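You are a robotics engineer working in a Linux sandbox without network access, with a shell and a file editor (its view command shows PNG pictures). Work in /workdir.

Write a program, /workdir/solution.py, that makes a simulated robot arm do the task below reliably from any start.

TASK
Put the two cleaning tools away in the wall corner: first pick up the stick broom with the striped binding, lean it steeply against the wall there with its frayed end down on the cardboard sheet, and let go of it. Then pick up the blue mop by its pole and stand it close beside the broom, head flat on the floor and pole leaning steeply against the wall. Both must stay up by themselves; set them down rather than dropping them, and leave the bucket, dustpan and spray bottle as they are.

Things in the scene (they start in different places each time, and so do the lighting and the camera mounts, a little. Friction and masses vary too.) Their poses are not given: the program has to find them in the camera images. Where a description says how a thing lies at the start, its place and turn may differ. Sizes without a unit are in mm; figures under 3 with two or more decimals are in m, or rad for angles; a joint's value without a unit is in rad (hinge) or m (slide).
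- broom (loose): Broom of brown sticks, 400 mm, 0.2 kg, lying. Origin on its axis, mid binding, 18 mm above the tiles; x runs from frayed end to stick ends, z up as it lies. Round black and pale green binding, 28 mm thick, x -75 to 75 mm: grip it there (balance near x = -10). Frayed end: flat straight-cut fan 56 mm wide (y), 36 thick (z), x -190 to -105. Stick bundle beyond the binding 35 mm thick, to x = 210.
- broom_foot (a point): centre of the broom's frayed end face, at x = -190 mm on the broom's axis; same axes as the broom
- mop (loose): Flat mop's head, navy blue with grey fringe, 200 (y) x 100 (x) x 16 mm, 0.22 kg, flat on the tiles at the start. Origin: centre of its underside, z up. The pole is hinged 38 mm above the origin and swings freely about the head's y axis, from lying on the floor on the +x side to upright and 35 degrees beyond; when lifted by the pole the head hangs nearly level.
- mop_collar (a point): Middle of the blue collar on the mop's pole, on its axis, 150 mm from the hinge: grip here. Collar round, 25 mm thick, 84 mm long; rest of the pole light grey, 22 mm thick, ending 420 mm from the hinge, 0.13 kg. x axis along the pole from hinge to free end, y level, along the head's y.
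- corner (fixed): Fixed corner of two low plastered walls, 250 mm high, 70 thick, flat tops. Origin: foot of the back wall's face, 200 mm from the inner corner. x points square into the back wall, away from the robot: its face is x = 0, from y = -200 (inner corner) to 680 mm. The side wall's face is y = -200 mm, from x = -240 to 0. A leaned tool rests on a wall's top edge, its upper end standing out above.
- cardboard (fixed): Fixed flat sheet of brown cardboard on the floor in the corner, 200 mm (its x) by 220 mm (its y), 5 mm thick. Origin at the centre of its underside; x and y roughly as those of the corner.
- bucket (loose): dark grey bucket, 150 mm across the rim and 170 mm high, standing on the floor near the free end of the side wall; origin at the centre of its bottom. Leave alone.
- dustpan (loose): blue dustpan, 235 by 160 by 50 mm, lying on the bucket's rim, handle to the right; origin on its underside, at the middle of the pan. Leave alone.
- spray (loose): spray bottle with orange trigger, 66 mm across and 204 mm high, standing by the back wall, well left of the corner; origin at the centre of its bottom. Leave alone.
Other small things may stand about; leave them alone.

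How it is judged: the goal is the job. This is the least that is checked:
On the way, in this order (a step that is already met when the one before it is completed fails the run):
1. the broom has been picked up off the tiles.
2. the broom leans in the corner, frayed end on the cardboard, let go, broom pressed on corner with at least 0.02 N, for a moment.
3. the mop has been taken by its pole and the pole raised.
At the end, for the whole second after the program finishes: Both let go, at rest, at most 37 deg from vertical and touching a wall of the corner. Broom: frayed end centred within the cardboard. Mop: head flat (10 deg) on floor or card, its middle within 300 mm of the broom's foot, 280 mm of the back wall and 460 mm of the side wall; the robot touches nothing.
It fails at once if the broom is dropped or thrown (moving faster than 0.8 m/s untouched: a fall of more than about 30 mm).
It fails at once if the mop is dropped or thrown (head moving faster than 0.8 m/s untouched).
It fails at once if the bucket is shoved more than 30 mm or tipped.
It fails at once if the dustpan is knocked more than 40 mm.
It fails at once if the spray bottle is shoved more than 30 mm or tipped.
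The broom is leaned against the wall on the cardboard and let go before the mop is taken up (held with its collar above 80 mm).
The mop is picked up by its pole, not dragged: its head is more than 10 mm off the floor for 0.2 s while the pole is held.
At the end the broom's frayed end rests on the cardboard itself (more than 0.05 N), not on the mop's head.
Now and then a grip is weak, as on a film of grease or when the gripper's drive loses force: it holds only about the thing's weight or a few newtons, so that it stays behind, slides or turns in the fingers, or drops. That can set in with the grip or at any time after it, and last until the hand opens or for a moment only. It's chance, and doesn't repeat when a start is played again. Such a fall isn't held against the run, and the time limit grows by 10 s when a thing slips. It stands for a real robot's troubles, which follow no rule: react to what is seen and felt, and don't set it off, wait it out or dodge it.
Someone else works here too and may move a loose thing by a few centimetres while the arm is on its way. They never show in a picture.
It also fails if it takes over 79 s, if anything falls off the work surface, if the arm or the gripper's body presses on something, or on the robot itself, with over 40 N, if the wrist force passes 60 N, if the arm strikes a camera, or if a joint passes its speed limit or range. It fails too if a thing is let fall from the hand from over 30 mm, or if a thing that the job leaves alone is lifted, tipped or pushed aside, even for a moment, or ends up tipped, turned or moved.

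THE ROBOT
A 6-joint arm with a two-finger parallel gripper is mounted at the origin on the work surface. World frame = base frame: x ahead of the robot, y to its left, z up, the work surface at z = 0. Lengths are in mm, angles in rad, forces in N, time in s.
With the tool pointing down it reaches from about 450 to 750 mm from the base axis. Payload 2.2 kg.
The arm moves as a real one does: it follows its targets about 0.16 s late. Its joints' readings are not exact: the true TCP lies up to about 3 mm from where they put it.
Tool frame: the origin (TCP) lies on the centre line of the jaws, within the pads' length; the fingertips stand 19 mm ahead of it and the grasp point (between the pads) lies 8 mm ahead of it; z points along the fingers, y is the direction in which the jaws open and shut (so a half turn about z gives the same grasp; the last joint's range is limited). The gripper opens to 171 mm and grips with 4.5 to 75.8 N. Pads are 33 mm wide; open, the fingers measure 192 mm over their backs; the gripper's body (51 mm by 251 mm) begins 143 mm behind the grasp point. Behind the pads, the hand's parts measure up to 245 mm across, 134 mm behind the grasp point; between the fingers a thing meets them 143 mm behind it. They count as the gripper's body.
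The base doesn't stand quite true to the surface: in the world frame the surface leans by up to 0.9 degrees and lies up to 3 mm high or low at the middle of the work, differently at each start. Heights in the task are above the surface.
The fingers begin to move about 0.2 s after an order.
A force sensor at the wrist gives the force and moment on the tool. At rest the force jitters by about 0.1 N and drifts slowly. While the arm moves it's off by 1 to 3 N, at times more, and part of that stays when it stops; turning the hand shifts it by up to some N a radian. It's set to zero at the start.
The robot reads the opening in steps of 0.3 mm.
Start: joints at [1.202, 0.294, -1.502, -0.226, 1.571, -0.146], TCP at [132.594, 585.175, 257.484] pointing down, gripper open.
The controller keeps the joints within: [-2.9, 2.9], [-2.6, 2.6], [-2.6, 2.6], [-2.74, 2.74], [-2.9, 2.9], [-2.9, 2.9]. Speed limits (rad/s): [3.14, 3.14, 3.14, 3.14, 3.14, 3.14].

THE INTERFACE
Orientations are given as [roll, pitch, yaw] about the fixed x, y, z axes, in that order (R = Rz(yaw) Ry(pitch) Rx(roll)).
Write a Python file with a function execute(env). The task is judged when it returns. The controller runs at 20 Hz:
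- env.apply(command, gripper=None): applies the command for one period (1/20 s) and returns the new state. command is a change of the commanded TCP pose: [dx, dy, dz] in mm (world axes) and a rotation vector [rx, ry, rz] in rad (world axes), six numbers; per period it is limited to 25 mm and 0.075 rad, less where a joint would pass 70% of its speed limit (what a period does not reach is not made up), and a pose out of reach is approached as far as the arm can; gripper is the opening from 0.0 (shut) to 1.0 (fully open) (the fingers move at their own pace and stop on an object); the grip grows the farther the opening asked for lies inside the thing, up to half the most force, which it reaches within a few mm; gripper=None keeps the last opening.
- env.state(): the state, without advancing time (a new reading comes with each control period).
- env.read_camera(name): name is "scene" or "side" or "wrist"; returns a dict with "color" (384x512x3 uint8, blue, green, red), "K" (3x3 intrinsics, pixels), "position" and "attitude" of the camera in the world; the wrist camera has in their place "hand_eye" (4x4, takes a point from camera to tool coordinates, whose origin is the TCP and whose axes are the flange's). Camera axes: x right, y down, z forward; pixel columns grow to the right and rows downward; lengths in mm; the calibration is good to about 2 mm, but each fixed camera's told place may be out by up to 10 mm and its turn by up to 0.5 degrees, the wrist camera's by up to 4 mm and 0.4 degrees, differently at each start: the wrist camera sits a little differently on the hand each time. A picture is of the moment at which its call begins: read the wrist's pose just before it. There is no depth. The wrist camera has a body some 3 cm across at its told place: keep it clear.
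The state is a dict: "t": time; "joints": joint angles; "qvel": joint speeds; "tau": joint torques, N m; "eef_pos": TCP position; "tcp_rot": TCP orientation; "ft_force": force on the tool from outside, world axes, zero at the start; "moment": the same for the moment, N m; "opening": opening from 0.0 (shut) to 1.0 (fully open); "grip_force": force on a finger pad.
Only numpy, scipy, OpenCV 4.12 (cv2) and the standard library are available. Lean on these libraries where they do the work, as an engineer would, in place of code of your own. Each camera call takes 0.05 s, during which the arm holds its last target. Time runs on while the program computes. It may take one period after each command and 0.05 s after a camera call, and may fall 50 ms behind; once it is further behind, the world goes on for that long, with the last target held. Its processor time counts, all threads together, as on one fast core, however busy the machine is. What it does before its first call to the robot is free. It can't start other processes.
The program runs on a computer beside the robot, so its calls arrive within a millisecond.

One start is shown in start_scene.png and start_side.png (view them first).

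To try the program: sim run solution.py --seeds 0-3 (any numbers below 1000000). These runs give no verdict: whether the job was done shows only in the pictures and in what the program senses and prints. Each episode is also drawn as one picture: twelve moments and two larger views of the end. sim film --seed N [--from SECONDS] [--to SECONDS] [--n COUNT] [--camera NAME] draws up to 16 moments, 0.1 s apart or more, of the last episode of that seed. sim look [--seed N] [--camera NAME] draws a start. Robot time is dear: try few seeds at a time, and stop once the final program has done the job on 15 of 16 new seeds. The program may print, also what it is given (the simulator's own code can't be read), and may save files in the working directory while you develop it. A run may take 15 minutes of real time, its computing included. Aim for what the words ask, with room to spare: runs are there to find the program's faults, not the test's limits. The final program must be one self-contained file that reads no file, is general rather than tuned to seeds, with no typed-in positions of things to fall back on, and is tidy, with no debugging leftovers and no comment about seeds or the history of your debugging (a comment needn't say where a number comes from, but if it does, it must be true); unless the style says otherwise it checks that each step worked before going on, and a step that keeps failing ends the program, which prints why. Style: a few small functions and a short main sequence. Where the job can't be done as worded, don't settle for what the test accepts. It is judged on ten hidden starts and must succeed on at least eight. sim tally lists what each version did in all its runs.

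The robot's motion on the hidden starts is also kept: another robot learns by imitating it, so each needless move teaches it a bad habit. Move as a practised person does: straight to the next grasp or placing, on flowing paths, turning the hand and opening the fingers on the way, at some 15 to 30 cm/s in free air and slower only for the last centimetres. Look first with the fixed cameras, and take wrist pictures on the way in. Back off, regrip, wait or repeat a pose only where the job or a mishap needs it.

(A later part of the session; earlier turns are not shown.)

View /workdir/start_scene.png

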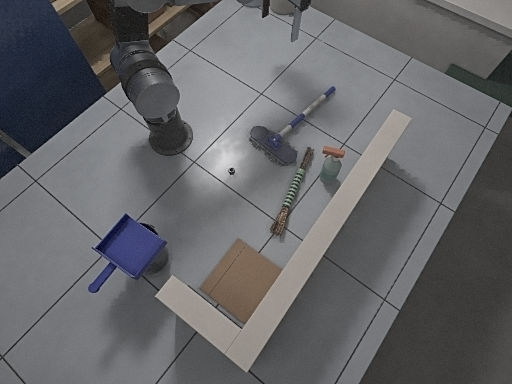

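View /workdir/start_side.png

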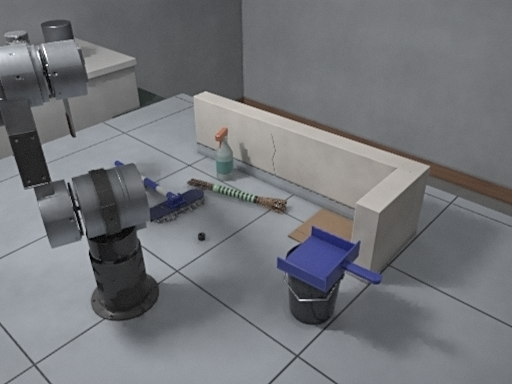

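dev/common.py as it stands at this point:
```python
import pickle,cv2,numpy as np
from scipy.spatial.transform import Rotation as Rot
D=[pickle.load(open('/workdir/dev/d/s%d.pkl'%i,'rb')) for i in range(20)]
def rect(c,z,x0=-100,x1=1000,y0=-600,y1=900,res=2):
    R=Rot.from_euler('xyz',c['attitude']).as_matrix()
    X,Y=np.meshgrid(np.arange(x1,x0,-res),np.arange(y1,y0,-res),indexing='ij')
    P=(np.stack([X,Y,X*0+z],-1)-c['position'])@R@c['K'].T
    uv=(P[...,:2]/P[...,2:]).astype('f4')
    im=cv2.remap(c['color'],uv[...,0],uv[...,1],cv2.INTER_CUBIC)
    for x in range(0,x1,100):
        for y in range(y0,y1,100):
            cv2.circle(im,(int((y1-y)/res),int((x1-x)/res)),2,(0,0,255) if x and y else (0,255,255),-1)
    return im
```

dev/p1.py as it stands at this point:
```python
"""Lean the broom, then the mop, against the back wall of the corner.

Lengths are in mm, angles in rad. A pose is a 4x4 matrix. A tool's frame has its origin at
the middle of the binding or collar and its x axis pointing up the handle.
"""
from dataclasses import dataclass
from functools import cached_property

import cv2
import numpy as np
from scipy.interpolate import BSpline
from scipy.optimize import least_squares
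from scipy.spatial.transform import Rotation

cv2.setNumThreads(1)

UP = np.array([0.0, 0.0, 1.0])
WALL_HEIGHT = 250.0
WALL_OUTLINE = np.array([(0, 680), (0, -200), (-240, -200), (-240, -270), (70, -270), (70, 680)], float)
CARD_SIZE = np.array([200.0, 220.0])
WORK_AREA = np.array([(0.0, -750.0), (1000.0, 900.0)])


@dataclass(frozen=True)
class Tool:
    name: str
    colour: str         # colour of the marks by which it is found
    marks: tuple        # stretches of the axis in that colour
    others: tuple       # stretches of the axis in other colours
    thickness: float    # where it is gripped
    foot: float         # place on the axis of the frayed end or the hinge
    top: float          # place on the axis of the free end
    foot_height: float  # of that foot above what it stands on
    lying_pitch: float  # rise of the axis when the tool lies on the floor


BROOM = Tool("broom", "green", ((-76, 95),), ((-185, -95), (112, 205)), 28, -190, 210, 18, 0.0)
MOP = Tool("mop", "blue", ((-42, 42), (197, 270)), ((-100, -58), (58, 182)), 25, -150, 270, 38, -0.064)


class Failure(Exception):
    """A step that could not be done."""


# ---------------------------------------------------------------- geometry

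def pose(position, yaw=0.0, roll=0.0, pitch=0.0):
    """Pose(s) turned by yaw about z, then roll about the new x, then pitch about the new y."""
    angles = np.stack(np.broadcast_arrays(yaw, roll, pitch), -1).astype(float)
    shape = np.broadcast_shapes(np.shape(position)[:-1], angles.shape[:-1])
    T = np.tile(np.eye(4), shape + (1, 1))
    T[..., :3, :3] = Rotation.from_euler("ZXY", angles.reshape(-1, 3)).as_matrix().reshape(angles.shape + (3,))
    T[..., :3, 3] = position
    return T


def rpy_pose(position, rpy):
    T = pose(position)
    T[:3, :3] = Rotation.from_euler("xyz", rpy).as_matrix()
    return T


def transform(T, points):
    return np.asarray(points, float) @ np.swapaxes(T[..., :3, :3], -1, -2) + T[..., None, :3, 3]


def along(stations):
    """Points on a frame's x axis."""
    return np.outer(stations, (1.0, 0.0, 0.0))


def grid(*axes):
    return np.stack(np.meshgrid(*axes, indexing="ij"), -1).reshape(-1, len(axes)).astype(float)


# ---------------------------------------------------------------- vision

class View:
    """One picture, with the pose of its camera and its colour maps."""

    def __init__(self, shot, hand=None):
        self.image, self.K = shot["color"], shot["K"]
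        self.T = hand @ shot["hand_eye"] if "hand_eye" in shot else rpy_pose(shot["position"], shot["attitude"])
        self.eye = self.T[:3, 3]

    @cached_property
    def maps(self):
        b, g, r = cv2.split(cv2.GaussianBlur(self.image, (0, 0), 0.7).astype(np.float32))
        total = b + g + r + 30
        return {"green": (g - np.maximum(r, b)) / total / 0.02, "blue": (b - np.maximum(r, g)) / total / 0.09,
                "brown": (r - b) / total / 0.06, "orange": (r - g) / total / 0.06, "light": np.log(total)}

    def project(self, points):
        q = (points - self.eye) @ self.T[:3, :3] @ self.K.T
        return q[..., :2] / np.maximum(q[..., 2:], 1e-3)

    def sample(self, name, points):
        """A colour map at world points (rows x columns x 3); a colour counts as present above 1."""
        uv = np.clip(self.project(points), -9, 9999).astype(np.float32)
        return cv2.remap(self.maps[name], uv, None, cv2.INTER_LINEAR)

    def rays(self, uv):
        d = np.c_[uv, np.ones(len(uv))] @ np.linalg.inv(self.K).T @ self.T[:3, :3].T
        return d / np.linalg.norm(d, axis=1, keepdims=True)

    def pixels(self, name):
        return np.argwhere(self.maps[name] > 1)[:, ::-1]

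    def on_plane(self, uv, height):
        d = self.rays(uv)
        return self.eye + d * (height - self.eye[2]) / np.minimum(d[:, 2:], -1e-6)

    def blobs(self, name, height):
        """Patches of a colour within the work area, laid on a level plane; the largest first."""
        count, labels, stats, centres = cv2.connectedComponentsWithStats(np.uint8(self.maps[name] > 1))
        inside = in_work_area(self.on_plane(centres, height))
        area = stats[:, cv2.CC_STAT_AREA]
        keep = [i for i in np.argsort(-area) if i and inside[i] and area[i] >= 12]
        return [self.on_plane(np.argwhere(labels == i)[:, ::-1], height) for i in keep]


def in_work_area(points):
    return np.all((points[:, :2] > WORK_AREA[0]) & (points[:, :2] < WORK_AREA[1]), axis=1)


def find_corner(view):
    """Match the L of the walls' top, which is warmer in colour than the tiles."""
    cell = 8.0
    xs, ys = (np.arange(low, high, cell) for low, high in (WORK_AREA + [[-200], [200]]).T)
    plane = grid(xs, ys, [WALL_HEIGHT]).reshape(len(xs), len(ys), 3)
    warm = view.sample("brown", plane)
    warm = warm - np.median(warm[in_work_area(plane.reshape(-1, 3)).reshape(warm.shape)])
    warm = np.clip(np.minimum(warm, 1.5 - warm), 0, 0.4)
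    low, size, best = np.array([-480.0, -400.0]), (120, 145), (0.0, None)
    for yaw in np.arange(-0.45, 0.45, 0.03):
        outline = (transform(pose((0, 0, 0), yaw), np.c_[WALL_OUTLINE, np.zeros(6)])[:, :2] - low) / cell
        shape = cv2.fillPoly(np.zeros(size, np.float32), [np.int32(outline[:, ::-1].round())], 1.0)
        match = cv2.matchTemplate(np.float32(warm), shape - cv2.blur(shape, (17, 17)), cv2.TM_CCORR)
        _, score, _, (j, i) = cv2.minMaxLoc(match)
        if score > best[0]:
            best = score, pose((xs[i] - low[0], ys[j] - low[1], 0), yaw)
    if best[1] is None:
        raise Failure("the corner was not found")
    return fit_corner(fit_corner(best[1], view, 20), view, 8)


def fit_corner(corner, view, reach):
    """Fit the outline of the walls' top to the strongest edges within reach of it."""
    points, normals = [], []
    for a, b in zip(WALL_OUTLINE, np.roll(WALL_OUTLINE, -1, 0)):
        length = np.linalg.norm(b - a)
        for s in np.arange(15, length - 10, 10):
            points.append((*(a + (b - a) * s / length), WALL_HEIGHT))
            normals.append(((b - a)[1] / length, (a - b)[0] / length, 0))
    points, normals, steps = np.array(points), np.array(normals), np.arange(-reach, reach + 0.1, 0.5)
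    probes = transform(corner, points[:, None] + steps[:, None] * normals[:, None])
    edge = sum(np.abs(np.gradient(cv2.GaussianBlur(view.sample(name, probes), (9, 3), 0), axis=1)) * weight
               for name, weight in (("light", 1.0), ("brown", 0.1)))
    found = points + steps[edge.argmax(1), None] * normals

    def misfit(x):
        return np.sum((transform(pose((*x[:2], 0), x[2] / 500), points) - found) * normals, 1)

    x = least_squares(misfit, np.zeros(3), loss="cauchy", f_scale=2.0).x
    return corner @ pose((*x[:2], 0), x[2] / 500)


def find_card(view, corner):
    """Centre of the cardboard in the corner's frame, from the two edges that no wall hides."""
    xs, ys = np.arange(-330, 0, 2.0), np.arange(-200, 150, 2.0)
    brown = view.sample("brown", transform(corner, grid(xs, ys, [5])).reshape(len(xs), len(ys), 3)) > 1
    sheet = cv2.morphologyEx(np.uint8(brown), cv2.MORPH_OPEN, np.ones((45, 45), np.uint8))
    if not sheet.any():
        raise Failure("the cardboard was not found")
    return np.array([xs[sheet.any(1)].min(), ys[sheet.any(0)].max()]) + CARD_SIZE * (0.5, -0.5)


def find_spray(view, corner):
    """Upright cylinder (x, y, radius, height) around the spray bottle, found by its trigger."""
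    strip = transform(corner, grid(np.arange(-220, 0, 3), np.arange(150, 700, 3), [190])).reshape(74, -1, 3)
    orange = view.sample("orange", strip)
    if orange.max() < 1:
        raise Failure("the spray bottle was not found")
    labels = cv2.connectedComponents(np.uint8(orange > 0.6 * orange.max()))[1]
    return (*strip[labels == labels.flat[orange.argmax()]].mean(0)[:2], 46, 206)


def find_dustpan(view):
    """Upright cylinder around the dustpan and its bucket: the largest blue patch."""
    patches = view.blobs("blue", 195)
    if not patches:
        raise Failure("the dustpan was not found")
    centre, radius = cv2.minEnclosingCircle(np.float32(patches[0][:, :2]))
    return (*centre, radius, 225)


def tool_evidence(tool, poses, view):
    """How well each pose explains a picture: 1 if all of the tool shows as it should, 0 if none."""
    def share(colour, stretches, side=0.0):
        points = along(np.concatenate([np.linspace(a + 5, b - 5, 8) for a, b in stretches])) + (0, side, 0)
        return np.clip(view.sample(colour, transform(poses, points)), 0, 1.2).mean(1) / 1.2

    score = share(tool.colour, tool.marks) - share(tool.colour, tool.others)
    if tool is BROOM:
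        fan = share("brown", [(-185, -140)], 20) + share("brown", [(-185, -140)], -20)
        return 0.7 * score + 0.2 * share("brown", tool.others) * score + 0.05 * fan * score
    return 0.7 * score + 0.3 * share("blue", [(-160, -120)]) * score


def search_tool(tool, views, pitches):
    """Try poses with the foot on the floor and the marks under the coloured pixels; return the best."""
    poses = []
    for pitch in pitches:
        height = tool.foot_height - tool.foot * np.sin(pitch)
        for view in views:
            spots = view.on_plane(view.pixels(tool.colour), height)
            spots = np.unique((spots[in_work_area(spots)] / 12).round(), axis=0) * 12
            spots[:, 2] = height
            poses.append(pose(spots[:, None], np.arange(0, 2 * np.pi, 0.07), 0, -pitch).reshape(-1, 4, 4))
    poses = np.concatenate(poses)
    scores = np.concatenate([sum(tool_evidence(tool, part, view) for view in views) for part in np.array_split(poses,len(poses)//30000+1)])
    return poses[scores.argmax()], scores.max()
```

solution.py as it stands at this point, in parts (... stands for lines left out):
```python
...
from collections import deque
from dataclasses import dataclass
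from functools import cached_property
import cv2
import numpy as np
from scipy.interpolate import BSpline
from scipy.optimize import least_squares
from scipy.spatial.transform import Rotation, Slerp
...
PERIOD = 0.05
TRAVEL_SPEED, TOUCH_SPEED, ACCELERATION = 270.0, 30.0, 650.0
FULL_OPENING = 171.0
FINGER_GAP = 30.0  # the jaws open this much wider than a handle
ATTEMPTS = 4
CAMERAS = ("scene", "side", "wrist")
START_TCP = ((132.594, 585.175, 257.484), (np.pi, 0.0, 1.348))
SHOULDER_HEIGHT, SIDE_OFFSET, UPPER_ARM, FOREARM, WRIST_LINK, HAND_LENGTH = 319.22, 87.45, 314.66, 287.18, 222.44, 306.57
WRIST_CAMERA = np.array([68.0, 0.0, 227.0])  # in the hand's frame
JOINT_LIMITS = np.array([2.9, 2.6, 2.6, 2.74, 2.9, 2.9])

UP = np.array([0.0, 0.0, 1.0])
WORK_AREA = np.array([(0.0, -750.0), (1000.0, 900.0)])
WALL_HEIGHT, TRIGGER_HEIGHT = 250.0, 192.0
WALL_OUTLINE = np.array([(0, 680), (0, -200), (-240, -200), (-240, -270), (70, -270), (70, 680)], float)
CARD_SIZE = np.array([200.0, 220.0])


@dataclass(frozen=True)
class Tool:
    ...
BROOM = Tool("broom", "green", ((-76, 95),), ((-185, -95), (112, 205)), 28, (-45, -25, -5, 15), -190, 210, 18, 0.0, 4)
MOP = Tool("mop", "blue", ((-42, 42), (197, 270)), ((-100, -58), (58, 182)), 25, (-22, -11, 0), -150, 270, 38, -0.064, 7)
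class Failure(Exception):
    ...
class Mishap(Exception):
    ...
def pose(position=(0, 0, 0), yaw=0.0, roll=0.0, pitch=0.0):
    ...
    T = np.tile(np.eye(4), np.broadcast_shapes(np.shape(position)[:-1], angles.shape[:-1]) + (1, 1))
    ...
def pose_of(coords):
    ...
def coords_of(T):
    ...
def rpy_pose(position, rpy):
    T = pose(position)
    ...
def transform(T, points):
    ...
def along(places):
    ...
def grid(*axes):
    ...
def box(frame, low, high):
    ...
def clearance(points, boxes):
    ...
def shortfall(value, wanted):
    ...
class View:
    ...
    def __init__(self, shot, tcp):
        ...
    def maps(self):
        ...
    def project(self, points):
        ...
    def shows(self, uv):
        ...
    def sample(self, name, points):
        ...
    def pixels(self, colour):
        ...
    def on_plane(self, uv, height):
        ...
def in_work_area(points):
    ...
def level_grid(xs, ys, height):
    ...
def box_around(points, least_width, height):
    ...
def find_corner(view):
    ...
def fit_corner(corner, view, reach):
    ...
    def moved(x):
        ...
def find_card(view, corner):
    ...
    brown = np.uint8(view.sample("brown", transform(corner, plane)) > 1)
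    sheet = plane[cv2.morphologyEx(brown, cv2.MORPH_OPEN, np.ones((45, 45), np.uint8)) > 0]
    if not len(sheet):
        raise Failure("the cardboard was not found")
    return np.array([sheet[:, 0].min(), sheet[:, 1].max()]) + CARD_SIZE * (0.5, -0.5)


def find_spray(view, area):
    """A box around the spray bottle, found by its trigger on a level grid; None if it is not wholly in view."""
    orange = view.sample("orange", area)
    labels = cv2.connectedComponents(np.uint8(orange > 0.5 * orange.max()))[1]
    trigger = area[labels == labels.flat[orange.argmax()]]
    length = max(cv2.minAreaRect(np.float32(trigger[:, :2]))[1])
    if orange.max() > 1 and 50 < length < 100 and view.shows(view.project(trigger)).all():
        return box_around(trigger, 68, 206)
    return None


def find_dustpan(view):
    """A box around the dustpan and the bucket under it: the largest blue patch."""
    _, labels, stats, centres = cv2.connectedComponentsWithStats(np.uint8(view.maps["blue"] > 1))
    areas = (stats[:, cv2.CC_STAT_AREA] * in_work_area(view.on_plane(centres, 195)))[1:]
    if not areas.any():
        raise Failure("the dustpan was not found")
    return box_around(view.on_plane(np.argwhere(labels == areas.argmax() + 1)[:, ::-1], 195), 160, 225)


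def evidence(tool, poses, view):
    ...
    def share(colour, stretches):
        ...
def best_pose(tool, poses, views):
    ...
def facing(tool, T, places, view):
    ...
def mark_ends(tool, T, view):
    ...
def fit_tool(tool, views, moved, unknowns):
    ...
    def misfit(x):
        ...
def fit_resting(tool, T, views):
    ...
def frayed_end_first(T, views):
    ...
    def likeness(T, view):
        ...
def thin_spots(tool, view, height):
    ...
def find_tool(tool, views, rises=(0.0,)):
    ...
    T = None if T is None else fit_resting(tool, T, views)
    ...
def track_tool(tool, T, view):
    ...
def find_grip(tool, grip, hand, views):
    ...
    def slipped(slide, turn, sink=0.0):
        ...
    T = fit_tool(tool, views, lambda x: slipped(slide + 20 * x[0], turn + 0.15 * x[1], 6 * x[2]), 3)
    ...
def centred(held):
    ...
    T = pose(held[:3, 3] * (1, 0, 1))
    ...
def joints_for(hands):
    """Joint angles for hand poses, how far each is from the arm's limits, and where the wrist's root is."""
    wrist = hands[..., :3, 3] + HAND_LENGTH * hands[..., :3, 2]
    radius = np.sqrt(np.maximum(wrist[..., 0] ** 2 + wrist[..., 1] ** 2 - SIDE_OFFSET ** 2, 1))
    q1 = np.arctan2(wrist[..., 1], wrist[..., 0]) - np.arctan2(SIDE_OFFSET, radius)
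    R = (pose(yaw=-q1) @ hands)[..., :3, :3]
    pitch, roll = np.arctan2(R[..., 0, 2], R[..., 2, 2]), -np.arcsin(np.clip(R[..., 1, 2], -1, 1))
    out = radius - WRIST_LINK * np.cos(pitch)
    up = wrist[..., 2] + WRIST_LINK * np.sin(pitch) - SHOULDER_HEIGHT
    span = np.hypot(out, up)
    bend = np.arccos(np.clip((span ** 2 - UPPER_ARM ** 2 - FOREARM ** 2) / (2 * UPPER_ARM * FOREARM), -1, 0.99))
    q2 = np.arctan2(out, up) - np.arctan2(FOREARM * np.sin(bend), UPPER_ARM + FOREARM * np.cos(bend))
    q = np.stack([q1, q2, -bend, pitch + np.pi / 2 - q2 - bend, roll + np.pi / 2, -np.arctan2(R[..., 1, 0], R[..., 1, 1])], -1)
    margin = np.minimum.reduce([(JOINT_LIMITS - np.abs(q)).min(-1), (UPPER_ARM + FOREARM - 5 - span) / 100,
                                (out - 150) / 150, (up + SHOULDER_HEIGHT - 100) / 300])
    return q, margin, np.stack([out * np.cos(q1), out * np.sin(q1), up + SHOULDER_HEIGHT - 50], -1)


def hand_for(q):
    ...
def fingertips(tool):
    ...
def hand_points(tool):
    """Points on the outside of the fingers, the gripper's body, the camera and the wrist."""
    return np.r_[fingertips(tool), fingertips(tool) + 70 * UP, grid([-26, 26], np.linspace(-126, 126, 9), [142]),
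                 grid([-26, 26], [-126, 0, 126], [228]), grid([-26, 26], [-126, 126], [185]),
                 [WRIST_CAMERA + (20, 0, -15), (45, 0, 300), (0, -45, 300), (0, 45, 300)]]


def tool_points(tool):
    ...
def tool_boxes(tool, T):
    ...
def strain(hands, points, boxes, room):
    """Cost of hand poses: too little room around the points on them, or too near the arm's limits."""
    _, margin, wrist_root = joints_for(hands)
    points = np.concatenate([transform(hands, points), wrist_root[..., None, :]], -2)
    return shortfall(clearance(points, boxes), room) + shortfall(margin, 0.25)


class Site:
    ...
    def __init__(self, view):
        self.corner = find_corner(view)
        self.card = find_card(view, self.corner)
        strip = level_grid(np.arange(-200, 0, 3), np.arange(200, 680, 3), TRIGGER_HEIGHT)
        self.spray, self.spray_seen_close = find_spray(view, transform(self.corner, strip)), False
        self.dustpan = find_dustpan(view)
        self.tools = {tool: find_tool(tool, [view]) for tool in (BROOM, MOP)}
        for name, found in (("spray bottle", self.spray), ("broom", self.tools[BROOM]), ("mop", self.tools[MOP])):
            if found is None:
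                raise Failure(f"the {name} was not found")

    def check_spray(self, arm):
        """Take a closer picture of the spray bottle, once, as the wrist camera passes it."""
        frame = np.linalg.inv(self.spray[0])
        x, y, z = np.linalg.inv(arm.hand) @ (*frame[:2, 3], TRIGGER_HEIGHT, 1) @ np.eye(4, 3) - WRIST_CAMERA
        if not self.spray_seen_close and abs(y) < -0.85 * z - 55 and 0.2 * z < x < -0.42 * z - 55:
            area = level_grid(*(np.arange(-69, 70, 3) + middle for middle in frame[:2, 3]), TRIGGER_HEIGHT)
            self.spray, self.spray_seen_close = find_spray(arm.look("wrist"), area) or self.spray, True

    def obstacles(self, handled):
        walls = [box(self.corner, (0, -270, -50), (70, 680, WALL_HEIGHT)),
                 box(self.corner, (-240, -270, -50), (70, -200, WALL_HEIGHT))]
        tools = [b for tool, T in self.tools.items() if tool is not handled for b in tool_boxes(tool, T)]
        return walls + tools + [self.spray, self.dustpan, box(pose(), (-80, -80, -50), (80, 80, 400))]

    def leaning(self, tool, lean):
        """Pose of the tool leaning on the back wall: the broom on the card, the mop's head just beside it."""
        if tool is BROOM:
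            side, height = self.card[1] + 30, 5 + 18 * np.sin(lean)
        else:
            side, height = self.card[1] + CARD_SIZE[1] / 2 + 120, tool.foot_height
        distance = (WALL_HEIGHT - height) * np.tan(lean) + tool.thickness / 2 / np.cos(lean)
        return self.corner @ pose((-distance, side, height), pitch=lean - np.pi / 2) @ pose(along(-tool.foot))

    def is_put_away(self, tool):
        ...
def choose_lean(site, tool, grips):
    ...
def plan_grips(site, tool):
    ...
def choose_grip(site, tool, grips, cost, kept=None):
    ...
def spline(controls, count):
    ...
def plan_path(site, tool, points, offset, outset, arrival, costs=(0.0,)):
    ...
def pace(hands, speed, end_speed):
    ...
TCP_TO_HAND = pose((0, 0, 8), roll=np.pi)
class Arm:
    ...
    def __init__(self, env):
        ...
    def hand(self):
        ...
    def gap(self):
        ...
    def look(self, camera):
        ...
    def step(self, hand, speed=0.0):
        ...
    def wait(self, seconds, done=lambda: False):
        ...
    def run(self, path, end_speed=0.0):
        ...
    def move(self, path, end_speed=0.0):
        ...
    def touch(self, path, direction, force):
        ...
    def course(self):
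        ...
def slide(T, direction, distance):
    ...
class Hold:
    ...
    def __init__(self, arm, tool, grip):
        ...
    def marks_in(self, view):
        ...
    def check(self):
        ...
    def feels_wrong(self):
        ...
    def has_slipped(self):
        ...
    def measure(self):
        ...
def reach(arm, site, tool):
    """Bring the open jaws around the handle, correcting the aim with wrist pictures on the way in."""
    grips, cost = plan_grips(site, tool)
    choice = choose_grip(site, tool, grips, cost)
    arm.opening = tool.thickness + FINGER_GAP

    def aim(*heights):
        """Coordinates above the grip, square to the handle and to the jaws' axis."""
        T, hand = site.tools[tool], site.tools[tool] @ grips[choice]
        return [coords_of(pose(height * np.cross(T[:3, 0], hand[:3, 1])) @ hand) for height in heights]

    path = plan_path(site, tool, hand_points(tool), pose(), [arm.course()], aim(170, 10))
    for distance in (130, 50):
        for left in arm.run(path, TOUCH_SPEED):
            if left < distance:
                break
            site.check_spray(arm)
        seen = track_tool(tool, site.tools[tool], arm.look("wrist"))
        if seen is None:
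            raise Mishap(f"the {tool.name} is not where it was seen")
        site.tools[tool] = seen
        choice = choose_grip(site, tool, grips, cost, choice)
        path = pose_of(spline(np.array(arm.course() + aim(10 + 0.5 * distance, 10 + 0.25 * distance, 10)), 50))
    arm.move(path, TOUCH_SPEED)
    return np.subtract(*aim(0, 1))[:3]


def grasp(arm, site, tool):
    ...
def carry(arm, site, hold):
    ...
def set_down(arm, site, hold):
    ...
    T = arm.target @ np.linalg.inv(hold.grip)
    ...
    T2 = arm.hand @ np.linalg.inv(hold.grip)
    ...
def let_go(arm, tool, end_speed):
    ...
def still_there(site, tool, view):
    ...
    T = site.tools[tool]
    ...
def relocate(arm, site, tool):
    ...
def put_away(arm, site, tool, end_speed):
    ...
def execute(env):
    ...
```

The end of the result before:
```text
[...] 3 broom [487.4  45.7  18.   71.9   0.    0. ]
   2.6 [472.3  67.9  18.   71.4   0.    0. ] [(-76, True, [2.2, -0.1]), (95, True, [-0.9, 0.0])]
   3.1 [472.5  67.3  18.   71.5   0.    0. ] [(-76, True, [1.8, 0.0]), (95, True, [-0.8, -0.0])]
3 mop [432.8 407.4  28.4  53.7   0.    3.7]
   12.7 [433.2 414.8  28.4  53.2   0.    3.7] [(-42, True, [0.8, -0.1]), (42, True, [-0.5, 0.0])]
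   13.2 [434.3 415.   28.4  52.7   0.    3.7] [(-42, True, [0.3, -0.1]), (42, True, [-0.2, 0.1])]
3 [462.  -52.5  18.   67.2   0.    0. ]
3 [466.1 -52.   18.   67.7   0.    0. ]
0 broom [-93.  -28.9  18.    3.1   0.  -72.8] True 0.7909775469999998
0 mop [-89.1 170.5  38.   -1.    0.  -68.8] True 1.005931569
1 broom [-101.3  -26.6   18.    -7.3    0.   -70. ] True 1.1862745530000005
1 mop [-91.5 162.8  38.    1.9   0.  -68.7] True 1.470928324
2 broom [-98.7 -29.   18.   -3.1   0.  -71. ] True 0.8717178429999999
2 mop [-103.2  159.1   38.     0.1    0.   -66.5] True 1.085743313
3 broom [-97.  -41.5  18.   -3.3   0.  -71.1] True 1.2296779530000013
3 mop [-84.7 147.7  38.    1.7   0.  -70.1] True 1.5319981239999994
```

```bash
cd /workdir/dev; cat > mock.py <<'E'
import sys,copy;sys.path.insert(0,'/workdir')
from common import *
import solution as S
from solution import *
import glob
np.set_printoptions(precision=2,suppress=True,linewidth=220)
sites=[(str(i),Site(View(d['scene'],None))) for i,d in enumerate(D)]
for f in glob.glob('d/r*.pkl'):
    if int(f[3:-4])>19: sites.append((f[3:-4],Site(View(pickle.load(open(f,'rb'))['pics'][0][2],None))))
class Env:
    def __init__(s): s.T=rpy_pose(*START_TCP);s.t=0;s.g=1
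    def state(s): return dict(t=s.t,eef_pos=s.T[:3,3].copy(),tcp_rot=Rotation.from_matrix(s.T[:3,:3]).as_euler('xyz'),ft_force=np.zeros(3),opening=max(s.g,26/171),grip_force=38*(s.g==0))
    def apply(s,c,g):
        assert np.linalg.norm(c[:3])<25 and np.linalg.norm(c[3:])<.075,c
        s.T[:3,3]+=c[:3];s.T[:3,:3]=Rotation.from_rotvec(c[3:]).as_matrix()@s.T[:3,:3];s.t+=.05;s.g=g;rec.append((ph[0],s.T@TCP_TO_HAND));return s.state()
Arm.look=lambda s,c:None
Hold.marks_in=lambda s,v:{}
S.find_spray=lambda *a:None
def touch(s,path,d,f):
    n=len(path) if f==4 else 8 if d[2] else int(len(path)*.45)
    for h in path[:n]: s.step(h)
    return False
Arm.touch=touch
S.print=lambda *a:None
S.track_tool=lambda tool,T,v:true[tool]
rng=np.random.default_rng(int(sys.argv[1]));nudge=float(sys.argv[2])
for name,s0 in sites:
    site=copy.copy(s0);site.tools=dict(s0.tools);rec=[];ph=[0];arm=Arm(Env());true={};out=name.ljust(3)
    for tool in(BROOM,MOP):
        while 1:
            a=rng.uniform(0,6.28);T=pose((nudge*np.cos(a),nudge*np.sin(a),0))@site.tools[tool]
            if not nudge or clearance(transform(T,along(np.linspace(tool.foot,tool.top,20))),site.obstacles(tool))>10:break
        true[tool]=T;site.spray_seen_close=False
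        rec.clear();ph[0]=0;hold=grasp(arm,site,tool);ph[0]=1;carry(arm,site,hold);ph[0]=2;set_down(arm,site,hold);ph[0]=3;let_go(arm,tool,170*(tool is BROOM))
        out+=' | %s%s'%(tool.name[0],'*' if site.spray_seen_close else ' ')+' %3.0f %3.0f'%tuple(np.degrees(coords_of(hold.grip)[4:]))
        for p in range(4):
            H=np.array([h for k,h in rec if k==p]);q,m,w=joints_for(H)
            cl=clearance(transform(H,hand_points(tool)),site.obstacles(tool)).min()
            out+='  %.1fs m%5.2f c%3.0f'%(len(H)*.05,m.min(),cl)
            if p==1: out+=' t%3.0f'%clearance(transform(H[:-22]@np.linalg.inv(hold.grip),tool_points(tool)),site.obstacles(tool)).min()
    print(out)
E
OMP_NUM_THREADS=1 python3 mock.py 0 0;  OMP_NUM_THREADS=1 python3 mock.py 0 35
```

```text
0   | b    0  20  4.4s m 0.34 c 42  3.4s m 0.26 c 40 t 53  1.4s m 0.33 c 28  0.5s m 0.26 c 28 | m*   0  30  5.2s m-0.12 c 34  3.8s m 0.13 c 29 t 80  1.4s m 0.24 c 19  0.8s m 0.12 c 19
1   | b    0  25  4.4s m 0.55 c 33  2.6s m 0.23 c 34 t 38  1.4s m 0.35 c 28  0.5s m 0.21 c 28 | m*  -5  30  4.7s m 0.11 c 32  3.4s m 0.18 c 29 t 21  1.4s m 0.30 c 19  0.8s m 0.18 c 19
2   | b    0  25  4.5s m 0.33 c 39  3.0s m 0.24 c 34 t  2  1.4s m 0.41 c 28  0.5s m 0.29 c 28 | m*  -9  20  4.9s m 0.10 c 31  3.7s m 0.00 c 43 t 26  1.3s m 0.02 c 36  0.8s m 0.02 c 36
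3   | b    0  30  4.3s m 0.68 c 50  2.9s m 0.25 c 35 t 77  1.4s m 0.36 c 22  0.5s m 0.28 c 22 | m  -14  20  3.8s m 0.20 c 30  3.0s m 0.24 c 31 t 77  1.4s m 0.22 c 22  0.8s m 0.30 c 22
4   | b    0  25  4.5s m 0.78 c 35  2.7s m 0.23 c 35 t 79  1.4s m 0.43 c 21  0.5s m 0.39 c 21 | m  -14  20  3.9s m 0.24 c 32  2.7s m 0.21 c 28 t 80  1.4s m 0.24 c 19  0.8s m 0.32 c 19
5   | b    0  30  4.6s m 0.67 c 55  2.7s m 0.44 c 35 t111  1.4s m 0.56 c 22  0.5s m 0.49 c 22 | m   -0  30  4.2s m 0.38 c 29  3.0s m 0.27 c 29 t 82  1.4s m 0.45 c 19  0.8s m 0.39 c 19
6   | b    0  30  4.5s m 0.61 c 58  2.9s m 0.52 c 35 t 30  1.4s m 0.60 c 22  0.5s m 0.64 c 22 | m*  -5  20  4.5s m 0.16 c 29  3.5s m 0.24 c 31 t 50  1.4s m 0.20 c 22  0.8s m 0.28 c 22
7   | b    0  30  4.4s m 0.67 c 39  2.6s m 0.24 c 35 t 33  1.4s m 0.31 c 22  0.5s m 0.23 c 22 | m   -9  30  3.8s m 0.17 c 30  2.7s m 0.29 c 29 t 80  1.4s m 0.44 c 19  0.8s m 0.34 c 19
8   | b    0  30  4.9s m 0.23 c 65  2.9s m 0.36 c 35 t 21  1.4s m 0.54 c 22  0.5s m 0.49 c 22 | m*   0  20  4.7s m 0.08 c 29  3.6s m 0.12 c 30 t 42  1.4s m 0.14 c 20  0.8s m 0.20 c 20
9   | b    0  30  4.4s m 0.63 c 60  2.9s m 0.52 c 35 t -3  1.4s m 0.58 c 22  0.5s m 0.58 c 22 | m*  -5  30  4.2s m 0.12 c 29  3.6s m 0.22 c 29 t 84  1.4s m 0.45 c 19  0.8s m 0.40 c 19
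10  | b   -0  30  4.4s m 0.26 c 43  3.1s m 0.20 c 35 t 28  1.4s m 0.55 c 22  0.5s m 0.49 c 22 | m*   0  30  4.5s m 0.38 c 29  3.6s m 0.25 c 29 t 51  1.4s m 0.38 c 19  0.8s m 0.26 c 19
11  | b    0  30  4.4s m 0.60 c 73  2.9s m 0.32 c 35 t 66  1.4s m 0.45 c 22  0.5s m 0.37 c 22 | m    0  30  4.1s m 0.30 c 29  3.1s m 0.32 c 29 t 57  1.4s m 0.45 c 19  0.8s m 0.39 c 19
12  | b    0  30  4.5s m 0.56 c 86  2.8s m 0.34 c 35 t 35  1.4s m 0.53 c 22  0.5s m 0.45 c 22 | m*   0  30  4.0s m 0.37 c 29  3.0s m 0.32 c 29 t 47  1.4s m 0.45 c 19  0.8s m 0.38 c 19
13  | b    0  25  4.4s m 0.81 c 38  2.7s m 0.27 c 35 t 25  1.4s m 0.44 c 21  0.5s m 0.39 c 21 | m* -18  25  4.0s m 0.19 c 31  2.8s m 0.38 c 19 t 45  1.3s m 0.46 c 22  0.8s m 0.48 c 22
14  | b    0  30  4.2s m 0.44 c 58  2.7s m 0.21 c 35 t 68  1.4s m 0.26 c 22  0.5s m 0.19 c 22 | m*   0  30  4.2s m 0.14 c 29  3.4s m 0.15 c 27 t 95  1.4s m 0.27 c 19  0.8s m 0.14 c 19
15  | b    0  30  4.2s m 0.54 c 82  2.9s m 0.30 c 35 t 32  1.4s m 0.42 c 22  0.5s m 0.33 c 22 | m   -0  30  4.0s m 0.26 c 29  3.0s m 0.23 c 29 t 78  1.4s m 0.44 c 19  0.8s m 0.31 c 19
16  | b    0  20  4.1s m 0.45 c 35  3.1s m 0.29 c 30 t 22  1.4s m 0.26 c 30  0.5s m 0.34 c 30 | m*  -0  20  4.7s m 0.15 c 33  3.5s m 0.17 c 29 t 38  1.4s m 0.15 c 24  0.8s m 0.24 c 24
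17  | b   -0  25  4.3s m 0.34 c 38  3.0s m 0.24 c 32 t 82  1.4s m 0.44 c 28  0.5s m 0.52 c 28 | m*   0  25  4.8s m 0.10 c 31  4.0s m 0.18 c 29 t 77  1.4s m 0.37 c 19  0.8s m 0.31 c 19
18  | b    0  25  4.2s m 0.54 c 37  3.1s m 0.19 c 34 t  9  1.4s m 0.33 c 28  0.5s m 0.19 c 28 | m*   0  30  4.6s m 0.08 c 32  3.6s m 0.14 c 29 t 66  1.4s m 0.23 c 19  0.8s m 0.11 c 19
19  | b   -0  30  4.2s m 0.59 c 65  2.7s m 0.22 c 35 t 56  1.4s m 0.29 c 22  0.5s m 0.20 c 22 | m*   0  30  4.4s m 0.15 c 31  3.0s m 0.31 c 29 t115  1.4s m 0.46 c 19  0.8s m 0.39 c 19
0   | b    0  20  4.3s m 0.22 c 69  3.4s m 0.20 c 40 t 58  1.4s m 0.33 c 28  0.5s m 0.26 c 28 | m*  -5  30  5.1s m-0.12 c 34  4.0s m 0.12 c 29 t 77  1.4s m 0.24 c 19  0.8s m 0.12 c 19
1   | b   -5  15  4.4s m 0.46 c 31  2.8s m 0.11 c 32 t 35  1.3s m 0.09 c 34  0.5s m 0.17 c 34 | m*  -5  25  4.5s m-0.00 c 38  3.4s m 0.09 c 29 t-14  1.4s m 0.19 c 19  0.8s m 0.16 c 19
2   | b   -0  20  4.5s m 0.33 c 32  3.2s m 0.29 c 33 t 15  1.4s m 0.36 c 28  0.5s m 0.27 c 28 | m*  -9  20  4.9s m 0.03 c 29  3.6s m 0.01 c 21 t -1  1.3s m 0.02 c 36  0.8s m 0.02 c 36
3   | b    0  30  4.2s m 0.53 c 67  2.9s m 0.23 c 35 t 59  1.4s m 0.36 c 22  0.5s m 0.28 c 22 | m  -14  20  3.9s m 0.20 c 30  2.9s m 0.26 c 31 t 34  1.4s m 0.22 c 22  0.8s m 0.30 c 22
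4   | b    0  25  4.5s m 0.75 c 61  2.4s m 0.34 c 35 t 81  1.4s m 0.43 c 21  0.5s m 0.39 c 21 | m  -18  15  3.9s m 0.24 c 27  2.6s m 0.20 c 28 t 47  1.3s m 0.16 c 28  0.8s m 0.24 c 28
5   | b    0  30  4.6s m 0.67 c 40  2.8s m 0.47 c 35 t 80  1.4s m 0.56 c 22  0.5s m 0.49 c 22 | m    0  30  4.2s m 0.38 c 29  3.0s m 0.32 c 29 t 67  1.4s m 0.45 c 19  0.8s m 0.39 c 19
6   | b    0  30  4.5s m 0.66 c 35  2.9s m 0.60 c 35 t 21  1.4s m 0.60 c 22  0.5s m 0.64 c 22 | m* -14  20  4.5s m 0.13 c 29  3.5s m 0.14 c 31 t 37  1.4s m 0.19 c 22  0.8s m 0.27 c 22
7   | b    0  30  4.4s m 0.62 c 41  2.6s m 0.24 c 35 t 50  1.4s m 0.31 c 22  0.5s m 0.23 c 22 | m   -9  30  3.8s m 0.17 c 30  2.8s m 0.32 c 29 t 62  1.4s m 0.44 c 19  0.8s m 0.34 c 19
8   | b    0  30  4.9s m 0.23 c 40  2.9s m 0.47 c 35 t  9  1.4s m 0.54 c 22  0.5s m 0.49 c 22 | m*   0  20  4.7s m 0.18 c 29  3.5s m 0.17 c 30 t 43  1.4s m 0.14 c 20  0.8s m 0.20 c 20
9   | b   -0  30  4.3s m 0.69 c 33  2.9s m 0.60 c 35 t 15  1.4s m 0.58 c 22  0.5s m 0.58 c 22 | m*  -5  25  4.2s m 0.11 c 29  3.7s m 0.22 c 29 t 56  1.4s m 0.35 c 19  0.8s m 0.38 c 19
10  | b    0  40  4.4s m 0.23 c 51  3.0s m 0.15 c 36 t 34  1.4s m 0.62 c 23  0.5s m 0.66 c 23 | m    0  30  4.6s m 0.43 c 24  3.3s m 0.22 c 29 t 72  1.4s m 0.38 c 19  0.8s m 0.26 c 19
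11  | b    0  30  4.4s m 0.46 c 90  2.9s m 0.31 c 35 t 71  1.4s m 0.45 c 22  0.5s m 0.37 c 22 | m    0  30  4.0s m 0.29 c 29  3.2s m 0.29 c 29 t 68  1.4s m 0.45 c 19  0.8s m 0.39 c 19
12  | b    0  30  4.5s m 0.62 c 44  2.7s m 0.40 c 35 t 39  1.4s m 0.53 c 22  0.5s m 0.45 c 22 | m*   0  30  4.0s m 0.27 c 29  3.1s m 0.22 c 29 t 40  1.4s m 0.45 c 19  0.8s m 0.38 c 19
13  | b    0  25  4.3s m 0.78 c 50  2.8s m 0.28 c 35 t 59  1.4s m 0.44 c 21  0.5s m 0.39 c 21 | m* -18  20  4.1s m 0.26 c 32  2.9s m 0.23 c 31 t 65  1.4s m 0.22 c 22  0.8s m 0.30 c 22
14  | b    0  30  4.2s m 0.33 c 71  2.8s m 0.21 c 35 t 69  1.4s m 0.26 c 22  0.5s m 0.19 c 22 | m*   0  30  4.2s m 0.14 c 29  3.2s m 0.17 c 29 t 46  1.4s m 0.27 c 19  0.8s m 0.14 c 19
15  | b    0  30  4.2s m 0.65 c 70  2.9s m 0.31 c 35 t 50  1.4s m 0.42 c 22  0.5s m 0.33 c 22 | m    0  30  4.1s m 0.26 c 29  2.9s m 0.22 c 29 t 88  1.4s m 0.44 c 19  0.8s m 0.31 c 19
16  | b    0  10  4.1s m 0.34 c 26  3.1s m 0.20 c 26 t 12  1.3s m 0.16 c 21  0.5s m 0.24 c 28 | m*   0  20  4.7s m 0.07 c 30  3.5s m 0.16 c 33 t 47  1.4s m 0.15 c 24  0.8s m 0.24 c 24
17  | b    0  25  4.2s m 0.41 c 46  3.0s m 0.33 c 32 t 67  1.4s m 0.44 c 28  0.5s m 0.52 c 28 | m*   0  25  4.9s m 0.05 c 31  4.0s m 0.21 c 29 t 72  1.4s m 0.37 c 19  0.8s m 0.31 c 19
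18  | b   -0  20  4.2s m 0.44 c 45  2.9s m 0.19 c 34 t 20  1.4s m 0.28 c 28  0.5s m 0.19 c 28 | m*   0  30  4.8s m-0.02 c 34  3.5s m 0.13 c 29 t 80  1.4s m 0.23 c 19  0.8s m 0.11 c 19
19  | b   -0  30  4.2s m 0.59 c 78  2.7s m 0.21 c 35 t 33  1.4s m 0.29 c 22  0.5s m 0.20 c 22 | m*   0  30  4.3s m 0.15 c 31  3.0s m 0.27 c 29 t128  1.4s m 0.46 c 19  0.8s m 0.39 c 19
```

```bash
cd /workdir/dev; sed -e 's/^for name,s0 in sites:/for name,s0 in [sites[i] for i in (2,3,7,16,0)]:/' -e 's/^        for p in range(4):/        f=np.linalg.inv(site.spray[0]);X=np.array([(np.linalg.inv(h)@(*f[:2,3],192,1))[:3]-WRIST_CAMERA for k,h in rec if k==0])[4::6];print(name,tool.name,np.c_[X[:,:2]\/-X[:,2:],-X[:,2]\/100].T);print("q",joints_for(np.array([h for k,h in rec if k==2][8:9]))[::2])\n&/' mock.py > m2.py; python3 m2.py 0 0
```

```text
2 broom [[ -1.24  -0.99  -0.75  -0.53  -0.3   -0.07   0.2    0.55   1.09   2.83 -32.38  -5.14  -3.75  -2.8   -2.44]
 [ -1.67  -1.51  -1.36  -1.23  -1.1   -0.98  -0.83  -0.66  -0.48  -0.26   0.78   0.13   0.1    0.08   0.07]
 [  2.86   2.89   2.86   2.76   2.6    2.39   2.11   1.77   1.26   0.53  -0.04  -0.24  -0.32  -0.42  -0.47]]
q (array([[-0.9 ,  0.85, -2.18, -2.08,  2.2 , -0.69]]), array([[ 166.25, -209.62,  191.15]]))
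2 mop [[-0.26 -0.13 -0.06 -0.01 -0.   -0.03 -0.12 -0.25 -0.44 -0.67 -0.96 -1.3  -1.42 -1.48 -1.57 -1.62]
 [ 1.59  1.11  0.79  0.52  0.29  0.07 -0.14 -0.34 -0.51 -0.64 -0.78 -0.95 -1.03 -1.06 -1.11 -1.14]
 [ 2.8   3.28  3.55  3.68  3.68  3.59  3.44  3.31  3.22  3.11  2.84  2.37  2.21  2.13  2.03  1.98]]
q (array([[-0.4 ,  1.08, -2.38, -2.72,  1.72, -0.21]]), array([[172.77, -73.36, 144.24]]))
2   | b    0  25  4.5s m 0.33 c 39  3.0s m 0.24 c 34 t  2  1.4s m 0.41 c 28  0.5s m 0.29 c 28 | m*  -9  20  4.9s m 0.10 c 31  3.7s m 0.00 c 43 t 26  1.3s m 0.02 c 36  0.8s m 0.02 c 36
3 broom [[ -0.44  -0.25  -0.03   0.21   0.5    0.88   1.49   3.05 -59.07  -3.26  -2.1   -1.98  -1.72  -1.59]
 [ -1.76  -1.62  -1.49  -1.38  -1.28  -1.18  -1.08  -1.06   7.29   0.2    0.14   0.13   0.12   0.11]
 [  2.84   2.77   2.61   2.38   2.09   1.73   1.31   0.74  -0.04  -0.63  -0.9   -0.95  -1.05  -1.11]]
q (array([[-0.41,  0.77, -2.23, -2.16,  1.83, -0.28]]), array([[ 238.94, -102.52,  210.96]]))
3 mop [[-0.2   0.11  0.34  0.52  0.62  0.57  0.38  0.15  0.08  0.05 -0.01 -0.05]
 [ 1.55  1.17  0.88  0.58  0.2  -0.26 -0.78 -1.31 -1.92 -2.03 -2.41 -2.69]
 [ 2.96  3.18  3.05  2.75  2.42  2.19  1.88  1.45  0.97  0.93  0.78  0.7 ]]
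q (array([[ 0.23,  1.13, -1.99, -2.43,  1.15,  0.24]]), array([[283.53,  65.12, 116.51]]))
3   | b    0  30  4.3s m 0.68 c 50  2.9s m 0.25 c 35 t 77  1.4s m 0.36 c 22  0.5s m 0.28 c 22 | m  -14  20  3.8s m 0.20 c 30  3.0s m 0.24 c 31 t 77  1.4s m 0.22 c 22  0.8s m 0.30 c 22
7 broom [[-0.51 -0.27  0.01  0.3   0.64  1.1   1.8   3.39 39.93 -4.05 -2.14 -2.07 -1.77 -1.63]
 [-1.83 -1.7  -1.58 -1.47 -1.36 -1.23 -1.02 -0.65  3.53 -1.08 -0.64 -0.62 -0.55 -0.52]
 [ 2.84  2.77  2.61  2.37  2.05  1.68  1.26  0.76  0.07 -0.61 -1.03 -1.06 -1.19 -1.27]]
q (array([[-0.47,  0.76, -2.28, -2.2 ,  1.84, -0.29]]), array([[ 219.06, -111.64,  211.06]]))
7 mop [[-0.17  0.15  0.46  0.7   0.77  0.53  0.04 -0.4  -0.73 -0.77 -0.95 -1.06]
 [ 1.55  1.15  0.82  0.46 -0.03 -0.58 -1.   -1.29 -1.76 -1.81 -2.04 -2.2 ]
 [ 3.03  3.38  3.23  2.75  2.26  2.02  1.89  1.65  1.2   1.17  1.04  0.97]]
q (array([[ 0.1 ,  0.85, -2.15, -2.17,  1.31,  0.22]]), array([[275.57,  28.43, 191.37]]))
7   | b    0  30  4.4s m 0.67 c 39  2.6s m 0.24 c 35 t 33  1.4s m 0.31 c 22  0.5s m 0.23 c 22 | m   -9  30  3.8s m 0.17 c 30  2.7s m 0.29 c 29 t 80  1.4s m 0.44 c 19  0.8s m 0.34 c 19
16 broom [[-1.07 -0.9  -0.72 -0.55 -0.37 -0.17  0.05  0.3   0.57  0.81  0.85  1.2   1.73]
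 [-1.75 -1.56 -1.37 -1.2  -1.05 -0.91 -0.78 -0.78 -1.12 -2.46 -2.65 -4.53 -7.41]
 [ 2.85  2.86  2.81  2.72  2.57  2.37  2.07  1.49  0.84  0.38  0.35  0.21  0.13]]
q (array([[-0.79,  1.09, -1.97, -2.25,  2.21, -0.56]]), array([[ 211.52, -214.17,  128.  ]]))
16 mop [[-0.24 -0.15 -0.08 -0.02  0.02  0.04  0.02 -0.07 -0.23 -0.51 -0.95 -1.44 -1.52 -1.76 -1.93]
 [ 1.74  1.21  0.86  0.58  0.34  0.11 -0.14 -0.41 -0.71 -1.07 -1.52 -2.08 -2.18 -2.46 -2.65]
 [ 2.64  3.15  3.49  3.66  3.67  3.51  3.24  2.94  2.62  2.23  1.76  1.3   1.24  1.1   1.02]]
q (array([[-0.39,  1.14, -2.12, -2.59,  1.91, -0.26]]), array([[232.6 , -95.95, 114.9 ]]))
16  | b    0  20  4.1s m 0.45 c 35  3.1s m 0.29 c 30 t 22  1.4s m 0.26 c 30  0.5s m 0.34 c 30 | m*  -0  20  4.7s m 0.15 c 33  3.5s m 0.17 c 29 t 38  1.4s m 0.15 c 24  0.8s m 0.24 c 24
0 broom [[ -1.29  -1.1   -0.91  -0.72  -0.54  -0.34  -0.12   0.13   0.44   0.86   1.51   1.64   2.84   6.23]
 [ -1.83  -1.64  -1.45  -1.29  -1.15  -1.02  -0.9   -0.82  -0.92  -1.52  -3.49  -3.87  -7.53 -17.86]
 [  2.86   2.88   2.87   2.8    2.69   2.52   2.3    1.95   1.32   0.69   0.3    0.27   0.14   0.06]]
q (array([[-0.97,  1.01, -2.15, -2.33,  2.23, -0.59]]), array([[ 147.05, -215.2 ,  149.81]]))
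0 mop [[-0.2  -0.07  0.04  0.14  0.22  0.25  0.22  0.09 -0.15 -0.44 -0.74 -1.05 -1.32 -1.44 -1.5  -1.58 -1.63]
 [ 1.59  1.15  0.85  0.56  0.29  0.03 -0.24 -0.53 -0.77 -0.92 -0.98 -1.03 -1.16 -1.23 -1.27 -1.32 -1.35]
 [ 2.91  3.47  3.84  4.07  4.05  3.84  3.51  3.2   3.01  2.98  2.99  2.89  2.57  2.41  2.35  2.26  2.21]]
q (array([[-0.5 ,  0.84, -2.35, -2.35,  1.83, -0.28]]), array([[ 193.4 , -105.87,  191.37]]))
0   | b    0  20  4.4s m 0.34 c 42  3.4s m 0.26 c 40 t 53  1.4s m 0.33 c 28  0.5s m 0.26 c 28 | m*   0  30  5.2s m-0.12 c 34  3.8s m 0.13 c 29 t 80  1.4s m 0.24 c 19  0.8s m 0.12 c 19
```

```bash
cd /workdir; python3 - <<'E'
s=open('solution.py').read()
def sub(a,b,new):
    global s
    i=s.index(a); j=s.index(b,i) if b else len(s)
    s=s[:i]+new+s[j:]
def rep(a,b):
    global s
    assert a in s,a
    s=s.replace(a,b)
sub('    def check_spray','    def leaning','''    def correct(self, tool, T):
        """Note a tool's pose as seen from close by.

        Either the tool has been moved or the fixed camera is off, and then the bottle is elsewhere too.
        """
        self.doubt = np.clip(self.doubt + (T - self.tools[tool])[:3, 3], -25, 25) * (1, 1, 0)
        self.tools[tool] = T

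    def obstacles(self, handled):
        walls = [box(self.corner, (0, -270, -50), (70, 680, WALL_HEIGHT)),
                 box(self.corner, (-240, -270, -50), (70, -200, WALL_HEIGHT))]
        tools = [b for tool, T in self.tools.items() if tool is not handled for b in tool_boxes(tool, T)]
        spray = [self.spray, (self.spray[0] @ pose(-self.doubt), self.spray[1])]
        return walls + tools + spray + [self.dustpan, box(pose(), (-80, -80, -50), (80, 80, 400))]

''')
sub('        strip = level_grid(np.arange(-200','        self.tools = {','''        self.spray, self.dustpan = find_spray(view, self.corner), find_dustpan(view)
        self.doubt = np.zeros(3)
''')
sub('        for name, found in','\n    def correct','''        for tool, T in self.tools.items():
            if T is None:
                raise Failure(f"the {tool.name} was not found")
''')
sub('def find_spray','def find_dustpan','''def find_spray(view, corner):
    """A box around the spray bottle, found by its trigger along the back wall."""
    strip = transform(corner, level_grid(np.arange(-200, 0, 3), np.arange(200, 680, 3), 192))
    orange = view.sample("orange", strip)
    if orange.max() < 1:
        raise Failure("the spray bottle was not found")
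    labels = cv2.connectedComponents(np.uint8(orange > 0.55 * orange.max()))[1]
    return box_around(strip[labels == labels.flat[orange.argmax()]], 68, 206)


''')
rep('WALL_HEIGHT, TRIGGER_HEIGHT = 250.0, 192.0','WALL_HEIGHT = 250.0')
rep('''WRIST_CAMERA = np.array([68.0, 0.0, 227.0])  # in the hand's frame
''','')
rep('[WRIST_CAMERA + (20, 0, -15), (45','[(88, 0, 212), (45')
rep('''        for left in arm.run(path, TOUCH_SPEED):
            if left < distance:
                break
            site.check_spray(arm)
''','''        next(left for left in arm.run(path, TOUCH_SPEED) if left < distance)
''')
rep("        site.tools[tool] = seen\n","        site.correct(tool, seen)\n")
rep("    grips, cost = plan_grips(site, tool)\n","    site.doubt = np.zeros(3)\n    grips, cost = plan_grips(site, tool)\n")
rep('(out - 150) / 150, (up + SHOULDER_HEIGHT - 100) / 300])','(np.hypot(out, np.maximum(up, 0)) - 140) / 150, (up + SHOULDER_HEIGHT - 90) / 300])')
rep('''    return q, margin, np.stack([out * np.cos(q1), out * np.sin(q1), up + SHOULDER_HEIGHT - 50], -1)''','''    return q, margin, pose(yaw=q1) @ pose(np.stack([out, 0 * out, up + SHOULDER_HEIGHT], -1))''')
rep('how far each is from the arm\'s limits, and where the wrist\'s root is.','how far each is from the arm\'s limits, and the pose of the fourth joint.')
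rep('''    _, margin, wrist_root = joints_for(hands)
    points = np.concatenate([transform(hands, points), wrist_root[..., None, :]], -2)''','''    _, margin, joint = joints_for(hands)
    points = np.concatenate([transform(hands, points), transform(joint, grid([45], [-60, 130], [-45]))], -2)''')
open('solution.py','w').write(s)
E
cd dev; cat > t6.py <<'E'
import sys;sys.path.insert(0,'/workdir')
from common import *
from solution import *
np.set_printoptions(precision=1,suppress=True,linewidth=220)
def V(p): return View(p[2],rpy_pose(p[1]['eef_pos'],p[1]['tcp_rot']))
out=[]
for k in (0,1,2,3):
    P=pickle.load(open('d/r%d.pkl'%k,'rb'))['pics'];site=Site(V(P[0]))
    for p in P[1:]:
        v=V(p)
        if not v.on_wrist: continue
        e=(np.linalg.inv(site.corner)@v.T)[:3,3]
        if p[1]['grip_force']<20 or abs(v.T[1,2])>.2 or v.T[0,2]<.3: continue
        ys=np.arange(-160,160,8.)+e[1];ys=ys[(abs(ys-e[1])>35)&(ys>-190)]
        xs=np.arange(-30,100,.5)
        pr=transform(site.corner,level_grid(xs,ys,250));ok=v.shows(v.project(pr)).all(0)
        g=np.gradient(cv2.GaussianBlur(v.sample('light',pr),(1,7),0),axis=0)[:,ok];g=np.median(g,1)
        a=np.abs(g);i=a[:120].argmax();j=140+a[140:].argmax()
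        print(k,'%.1f'%p[1]['t'],e,ok.sum(),xs[i],xs[j]-70,g[i]*100,g[j]*100)
E
python3 t6.py
```

```text
0 7.5 [-206.7  -29.4  415.7] 29 3.5 7.5 2.0681858 -3.6634207
0 8.1 [-206.3  -32.4  382.4] 30 1.5 5.5 1.7373323 -3.9821148
0 8.2 [-204.2  -31.9  374.7] 30 1.5 5.5 1.71597 -3.665018
0 9.2 [-202.7  -30.2  350.9] 30 1.0 6.5 1.5518308 -3.3970714
0 19.9 [-155.2  275.2  511.1] 31 5.5 6.5 2.141738 -2.1487236
0 20.5 [-163.1  191.   451.1] 31 4.5 7.0 2.0786047 -2.2619963
0 20.9 [-159.   169.3  401.2] 31 4.5 8.0 2.209735 -5.467224
0 22.1 [-158.   169.2  368.4] 31 4.5 9.0 2.1625996 -5.721545
1 13.1 [-176.    -6.8  450.3] 22 -8.5 -7.5 1.8122315 -3.5778522
1 13.7 [-187.6  -41.3  443.2] 29 -8.5 -9.5 1.6201258 -1.6824484
1 14.1 [-183.2  -40.2  408.3] 29 -9.0 -9.0 1.6100883 -3.3156872
1 15.2 [-181.2  -38.1  380.8] 29 -9.5 -10.5 1.5461206 -2.8225183
1 24.9 [-182.2  211.2  485. ] 31 -7.0 -8.0 1.9323826 -2.1882534
1 25.4 [-179.5  164.5  407.8] 31 -7.5 -8.0 1.6646624 -3.4750938
1 25.6 [-177.   161.6  392.3] 31 -8.5 -8.0 1.5624285 -3.321457
1 26.6 [-176.1  161.6  363. ] 31 -9.0 -9.5 1.5589714 -3.028965
2 18.8 [-144.8  -39.9  453.1] 29 0.0 25.5 5.231929 -2.2280455
2 19.0 [-134.2  -41.9  434.7] 29 -0.5 24.0 4.952693 2.6706219
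2 19.7 [-131.4  -40.6  419. ] 29 -1.0 10.0 4.517555 -2.4794102
2 28.7 [-145.8  418.8  515.2] 31 6.5 9.0 5.2419424 -1.3375521
2 29.3 [-174.8  288.9  478.3] 31 4.5 28.0 5.5050373 -1.2426138
2 29.8 [-191.8  213.7  402.1] 28 0.0 3.5 3.1453013 -5.834818
3 7.0 [-197.3  -71.2  458.5] 25 0.5 11.5 5.4773808 -4.243374
3 7.5 [-170.3  -51.8  428.9] 28 0.5 6.0 5.746031 -7.344091
3 7.7 [-166.6  -50.2  419.6] 28 0.5 5.5 5.4273605 -7.49166
3 8.6 [-163.8  -48.5  395.2] 28 0.5 7.0 5.7243466 -7.37195
3 16.5 [-291.7  343.3  452.5] 13 4.0 11.0 5.25887 -6.620002
3 17.0 [-237.2  246.3  446.7] 31 3.5 10.0 5.072546 -5.807686
```

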